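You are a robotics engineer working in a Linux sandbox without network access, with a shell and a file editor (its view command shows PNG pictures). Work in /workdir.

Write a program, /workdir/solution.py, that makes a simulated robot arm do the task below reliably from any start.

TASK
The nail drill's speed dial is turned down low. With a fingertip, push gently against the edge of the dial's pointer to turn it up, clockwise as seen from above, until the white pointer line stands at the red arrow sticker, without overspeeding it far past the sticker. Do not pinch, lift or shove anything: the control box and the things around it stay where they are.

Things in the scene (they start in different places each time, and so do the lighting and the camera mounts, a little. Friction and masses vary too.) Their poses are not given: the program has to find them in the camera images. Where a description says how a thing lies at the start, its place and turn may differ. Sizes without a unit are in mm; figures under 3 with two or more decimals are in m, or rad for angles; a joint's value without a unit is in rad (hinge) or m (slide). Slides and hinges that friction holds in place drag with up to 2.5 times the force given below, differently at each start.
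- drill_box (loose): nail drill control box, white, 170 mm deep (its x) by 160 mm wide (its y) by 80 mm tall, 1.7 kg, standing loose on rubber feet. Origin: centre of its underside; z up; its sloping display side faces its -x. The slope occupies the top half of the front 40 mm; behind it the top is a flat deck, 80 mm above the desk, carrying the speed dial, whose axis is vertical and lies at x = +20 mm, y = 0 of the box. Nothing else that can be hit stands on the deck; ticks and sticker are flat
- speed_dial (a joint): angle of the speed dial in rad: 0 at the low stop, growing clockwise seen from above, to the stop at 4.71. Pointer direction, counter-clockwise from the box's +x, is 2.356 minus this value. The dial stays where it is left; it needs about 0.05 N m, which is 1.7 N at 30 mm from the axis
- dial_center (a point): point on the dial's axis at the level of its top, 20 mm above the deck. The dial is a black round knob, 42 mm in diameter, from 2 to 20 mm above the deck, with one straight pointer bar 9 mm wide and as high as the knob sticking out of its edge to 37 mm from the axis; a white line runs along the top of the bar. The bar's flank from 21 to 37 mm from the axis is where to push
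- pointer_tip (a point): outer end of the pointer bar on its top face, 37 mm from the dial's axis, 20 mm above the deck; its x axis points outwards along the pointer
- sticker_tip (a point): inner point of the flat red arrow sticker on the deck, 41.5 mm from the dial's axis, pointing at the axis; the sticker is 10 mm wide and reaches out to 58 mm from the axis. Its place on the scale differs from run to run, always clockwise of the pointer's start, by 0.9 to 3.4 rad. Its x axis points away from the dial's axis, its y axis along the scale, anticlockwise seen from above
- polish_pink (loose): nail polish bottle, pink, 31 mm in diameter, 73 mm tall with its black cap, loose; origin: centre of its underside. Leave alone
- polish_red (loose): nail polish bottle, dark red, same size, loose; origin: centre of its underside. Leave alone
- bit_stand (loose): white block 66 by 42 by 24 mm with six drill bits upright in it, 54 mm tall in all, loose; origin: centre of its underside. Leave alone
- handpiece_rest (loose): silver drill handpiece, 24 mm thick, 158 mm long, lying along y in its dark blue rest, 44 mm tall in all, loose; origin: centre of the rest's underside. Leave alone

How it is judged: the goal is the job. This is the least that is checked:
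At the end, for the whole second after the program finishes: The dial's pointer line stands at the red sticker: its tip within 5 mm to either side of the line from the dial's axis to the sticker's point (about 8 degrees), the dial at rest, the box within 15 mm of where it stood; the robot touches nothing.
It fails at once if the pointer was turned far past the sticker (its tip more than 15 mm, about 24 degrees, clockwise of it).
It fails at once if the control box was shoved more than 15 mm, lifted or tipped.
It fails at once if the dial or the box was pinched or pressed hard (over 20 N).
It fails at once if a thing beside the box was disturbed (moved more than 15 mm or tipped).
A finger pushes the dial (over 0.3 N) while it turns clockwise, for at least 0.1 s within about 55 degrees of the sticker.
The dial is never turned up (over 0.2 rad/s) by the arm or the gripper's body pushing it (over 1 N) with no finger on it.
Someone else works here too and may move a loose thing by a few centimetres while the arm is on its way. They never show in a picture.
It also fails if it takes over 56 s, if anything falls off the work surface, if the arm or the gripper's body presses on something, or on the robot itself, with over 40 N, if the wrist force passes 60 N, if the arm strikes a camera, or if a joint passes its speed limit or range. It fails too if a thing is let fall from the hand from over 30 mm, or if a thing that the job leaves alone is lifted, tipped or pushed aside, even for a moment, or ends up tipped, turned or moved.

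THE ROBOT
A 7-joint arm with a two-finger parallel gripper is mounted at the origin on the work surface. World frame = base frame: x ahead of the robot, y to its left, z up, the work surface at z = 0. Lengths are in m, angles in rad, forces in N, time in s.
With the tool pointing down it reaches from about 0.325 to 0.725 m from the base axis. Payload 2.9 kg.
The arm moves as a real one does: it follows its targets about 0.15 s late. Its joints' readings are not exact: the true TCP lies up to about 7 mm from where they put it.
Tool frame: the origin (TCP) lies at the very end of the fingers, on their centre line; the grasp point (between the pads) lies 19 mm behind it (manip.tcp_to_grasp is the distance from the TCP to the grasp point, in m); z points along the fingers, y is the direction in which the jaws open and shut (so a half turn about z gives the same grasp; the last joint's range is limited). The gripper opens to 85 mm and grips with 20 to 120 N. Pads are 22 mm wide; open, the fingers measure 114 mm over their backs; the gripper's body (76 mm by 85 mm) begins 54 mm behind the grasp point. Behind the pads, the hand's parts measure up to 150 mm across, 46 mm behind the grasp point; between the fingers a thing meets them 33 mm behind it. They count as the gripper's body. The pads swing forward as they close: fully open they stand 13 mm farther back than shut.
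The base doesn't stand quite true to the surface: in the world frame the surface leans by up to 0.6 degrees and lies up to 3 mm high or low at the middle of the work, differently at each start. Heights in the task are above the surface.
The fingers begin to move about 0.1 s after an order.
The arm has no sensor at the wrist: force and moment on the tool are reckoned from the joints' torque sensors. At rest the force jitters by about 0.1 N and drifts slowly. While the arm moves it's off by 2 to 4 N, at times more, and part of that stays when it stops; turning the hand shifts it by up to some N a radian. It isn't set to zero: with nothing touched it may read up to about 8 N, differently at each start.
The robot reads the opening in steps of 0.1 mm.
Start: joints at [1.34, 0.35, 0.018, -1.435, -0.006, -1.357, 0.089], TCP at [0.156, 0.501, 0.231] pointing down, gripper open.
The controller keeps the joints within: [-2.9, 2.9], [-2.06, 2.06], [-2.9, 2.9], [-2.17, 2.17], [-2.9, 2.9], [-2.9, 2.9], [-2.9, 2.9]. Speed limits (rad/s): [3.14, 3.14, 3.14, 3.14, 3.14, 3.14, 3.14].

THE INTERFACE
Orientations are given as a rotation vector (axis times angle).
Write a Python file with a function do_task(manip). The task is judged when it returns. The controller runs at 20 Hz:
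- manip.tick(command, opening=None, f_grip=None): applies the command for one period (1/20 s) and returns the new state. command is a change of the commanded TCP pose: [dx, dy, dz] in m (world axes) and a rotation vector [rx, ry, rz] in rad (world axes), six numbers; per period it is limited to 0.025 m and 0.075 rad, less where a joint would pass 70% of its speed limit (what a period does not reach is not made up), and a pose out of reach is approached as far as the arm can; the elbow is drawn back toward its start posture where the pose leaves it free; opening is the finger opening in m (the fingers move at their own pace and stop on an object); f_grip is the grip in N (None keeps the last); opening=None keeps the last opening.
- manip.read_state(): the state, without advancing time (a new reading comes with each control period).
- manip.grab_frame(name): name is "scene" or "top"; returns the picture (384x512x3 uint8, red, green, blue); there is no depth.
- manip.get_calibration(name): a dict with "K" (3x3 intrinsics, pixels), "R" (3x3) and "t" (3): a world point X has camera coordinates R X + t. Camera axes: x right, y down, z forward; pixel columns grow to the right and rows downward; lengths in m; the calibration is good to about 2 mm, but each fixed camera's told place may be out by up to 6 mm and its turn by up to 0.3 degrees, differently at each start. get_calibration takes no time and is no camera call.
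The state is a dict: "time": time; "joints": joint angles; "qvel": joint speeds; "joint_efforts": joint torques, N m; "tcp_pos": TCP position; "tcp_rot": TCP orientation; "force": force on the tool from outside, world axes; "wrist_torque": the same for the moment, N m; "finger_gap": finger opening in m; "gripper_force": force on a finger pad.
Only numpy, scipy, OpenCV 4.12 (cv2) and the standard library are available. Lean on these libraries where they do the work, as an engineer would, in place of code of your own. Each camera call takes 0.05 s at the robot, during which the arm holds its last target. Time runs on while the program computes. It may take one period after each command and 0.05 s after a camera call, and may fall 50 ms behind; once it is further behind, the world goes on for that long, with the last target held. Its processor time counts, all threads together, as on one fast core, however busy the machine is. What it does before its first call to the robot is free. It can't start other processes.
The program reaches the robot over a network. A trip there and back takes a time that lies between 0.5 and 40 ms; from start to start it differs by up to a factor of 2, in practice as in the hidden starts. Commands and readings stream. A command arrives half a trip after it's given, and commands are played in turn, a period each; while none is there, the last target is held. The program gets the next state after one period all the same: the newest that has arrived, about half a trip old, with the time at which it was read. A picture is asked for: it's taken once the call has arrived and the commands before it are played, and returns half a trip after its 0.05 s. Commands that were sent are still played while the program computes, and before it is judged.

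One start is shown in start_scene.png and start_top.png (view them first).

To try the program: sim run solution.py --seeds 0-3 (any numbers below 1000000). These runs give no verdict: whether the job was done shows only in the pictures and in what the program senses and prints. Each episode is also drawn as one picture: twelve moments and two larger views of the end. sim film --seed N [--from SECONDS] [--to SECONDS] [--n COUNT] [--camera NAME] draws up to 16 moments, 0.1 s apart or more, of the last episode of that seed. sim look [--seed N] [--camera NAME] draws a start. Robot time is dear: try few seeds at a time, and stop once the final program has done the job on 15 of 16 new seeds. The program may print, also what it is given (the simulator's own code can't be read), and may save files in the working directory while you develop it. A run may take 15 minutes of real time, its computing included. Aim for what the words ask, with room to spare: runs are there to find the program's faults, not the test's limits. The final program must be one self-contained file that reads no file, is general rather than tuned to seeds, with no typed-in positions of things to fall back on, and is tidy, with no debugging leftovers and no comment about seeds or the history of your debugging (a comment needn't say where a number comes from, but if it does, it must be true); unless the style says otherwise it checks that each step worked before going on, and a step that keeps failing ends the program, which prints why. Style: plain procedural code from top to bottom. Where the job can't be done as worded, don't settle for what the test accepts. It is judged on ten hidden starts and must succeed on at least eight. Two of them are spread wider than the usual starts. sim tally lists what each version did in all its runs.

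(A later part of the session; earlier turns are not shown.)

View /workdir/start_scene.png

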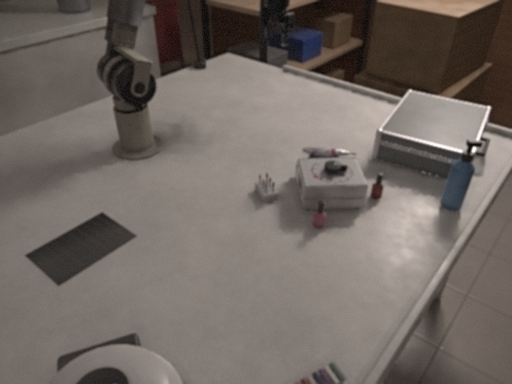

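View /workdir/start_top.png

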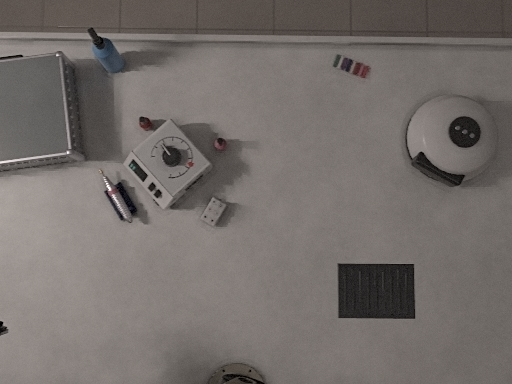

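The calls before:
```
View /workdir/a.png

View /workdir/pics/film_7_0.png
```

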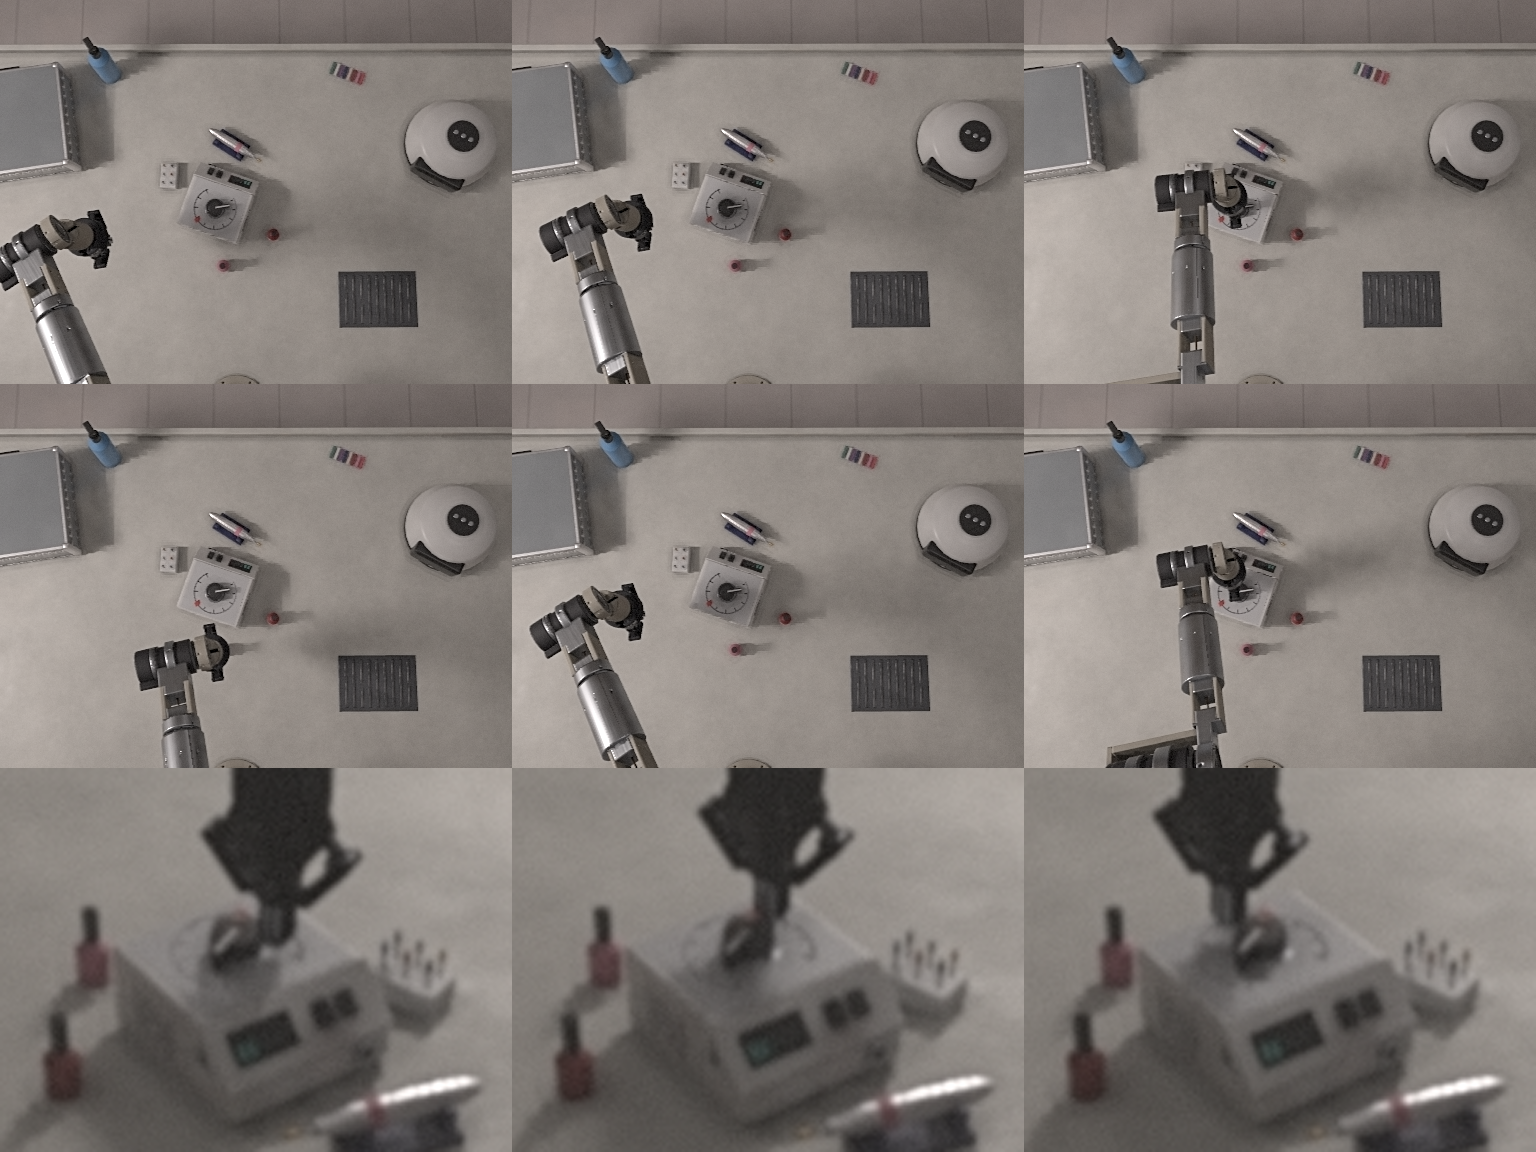

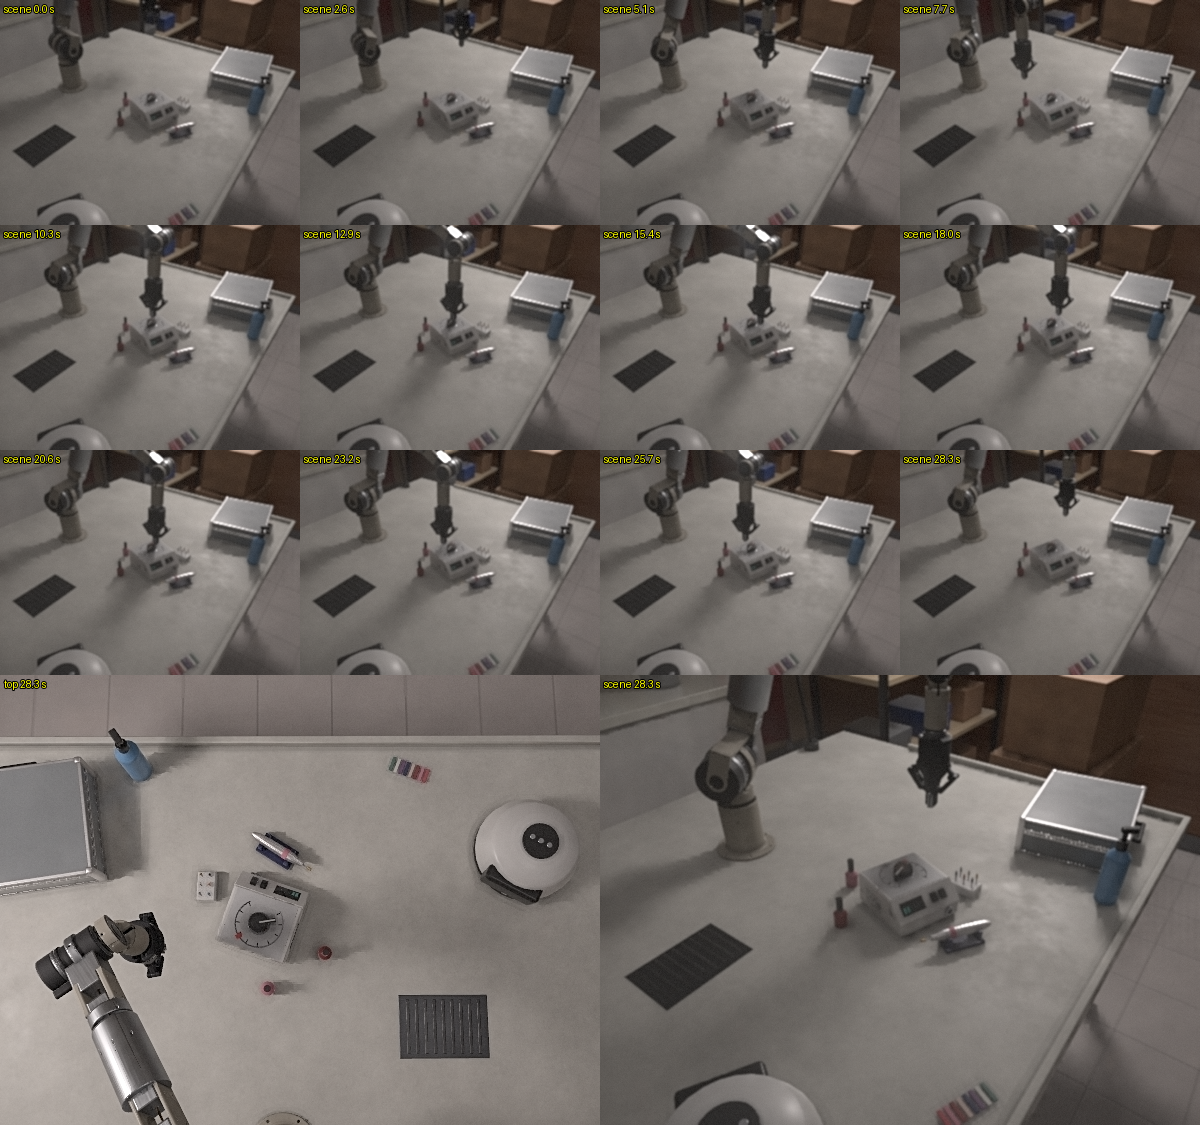

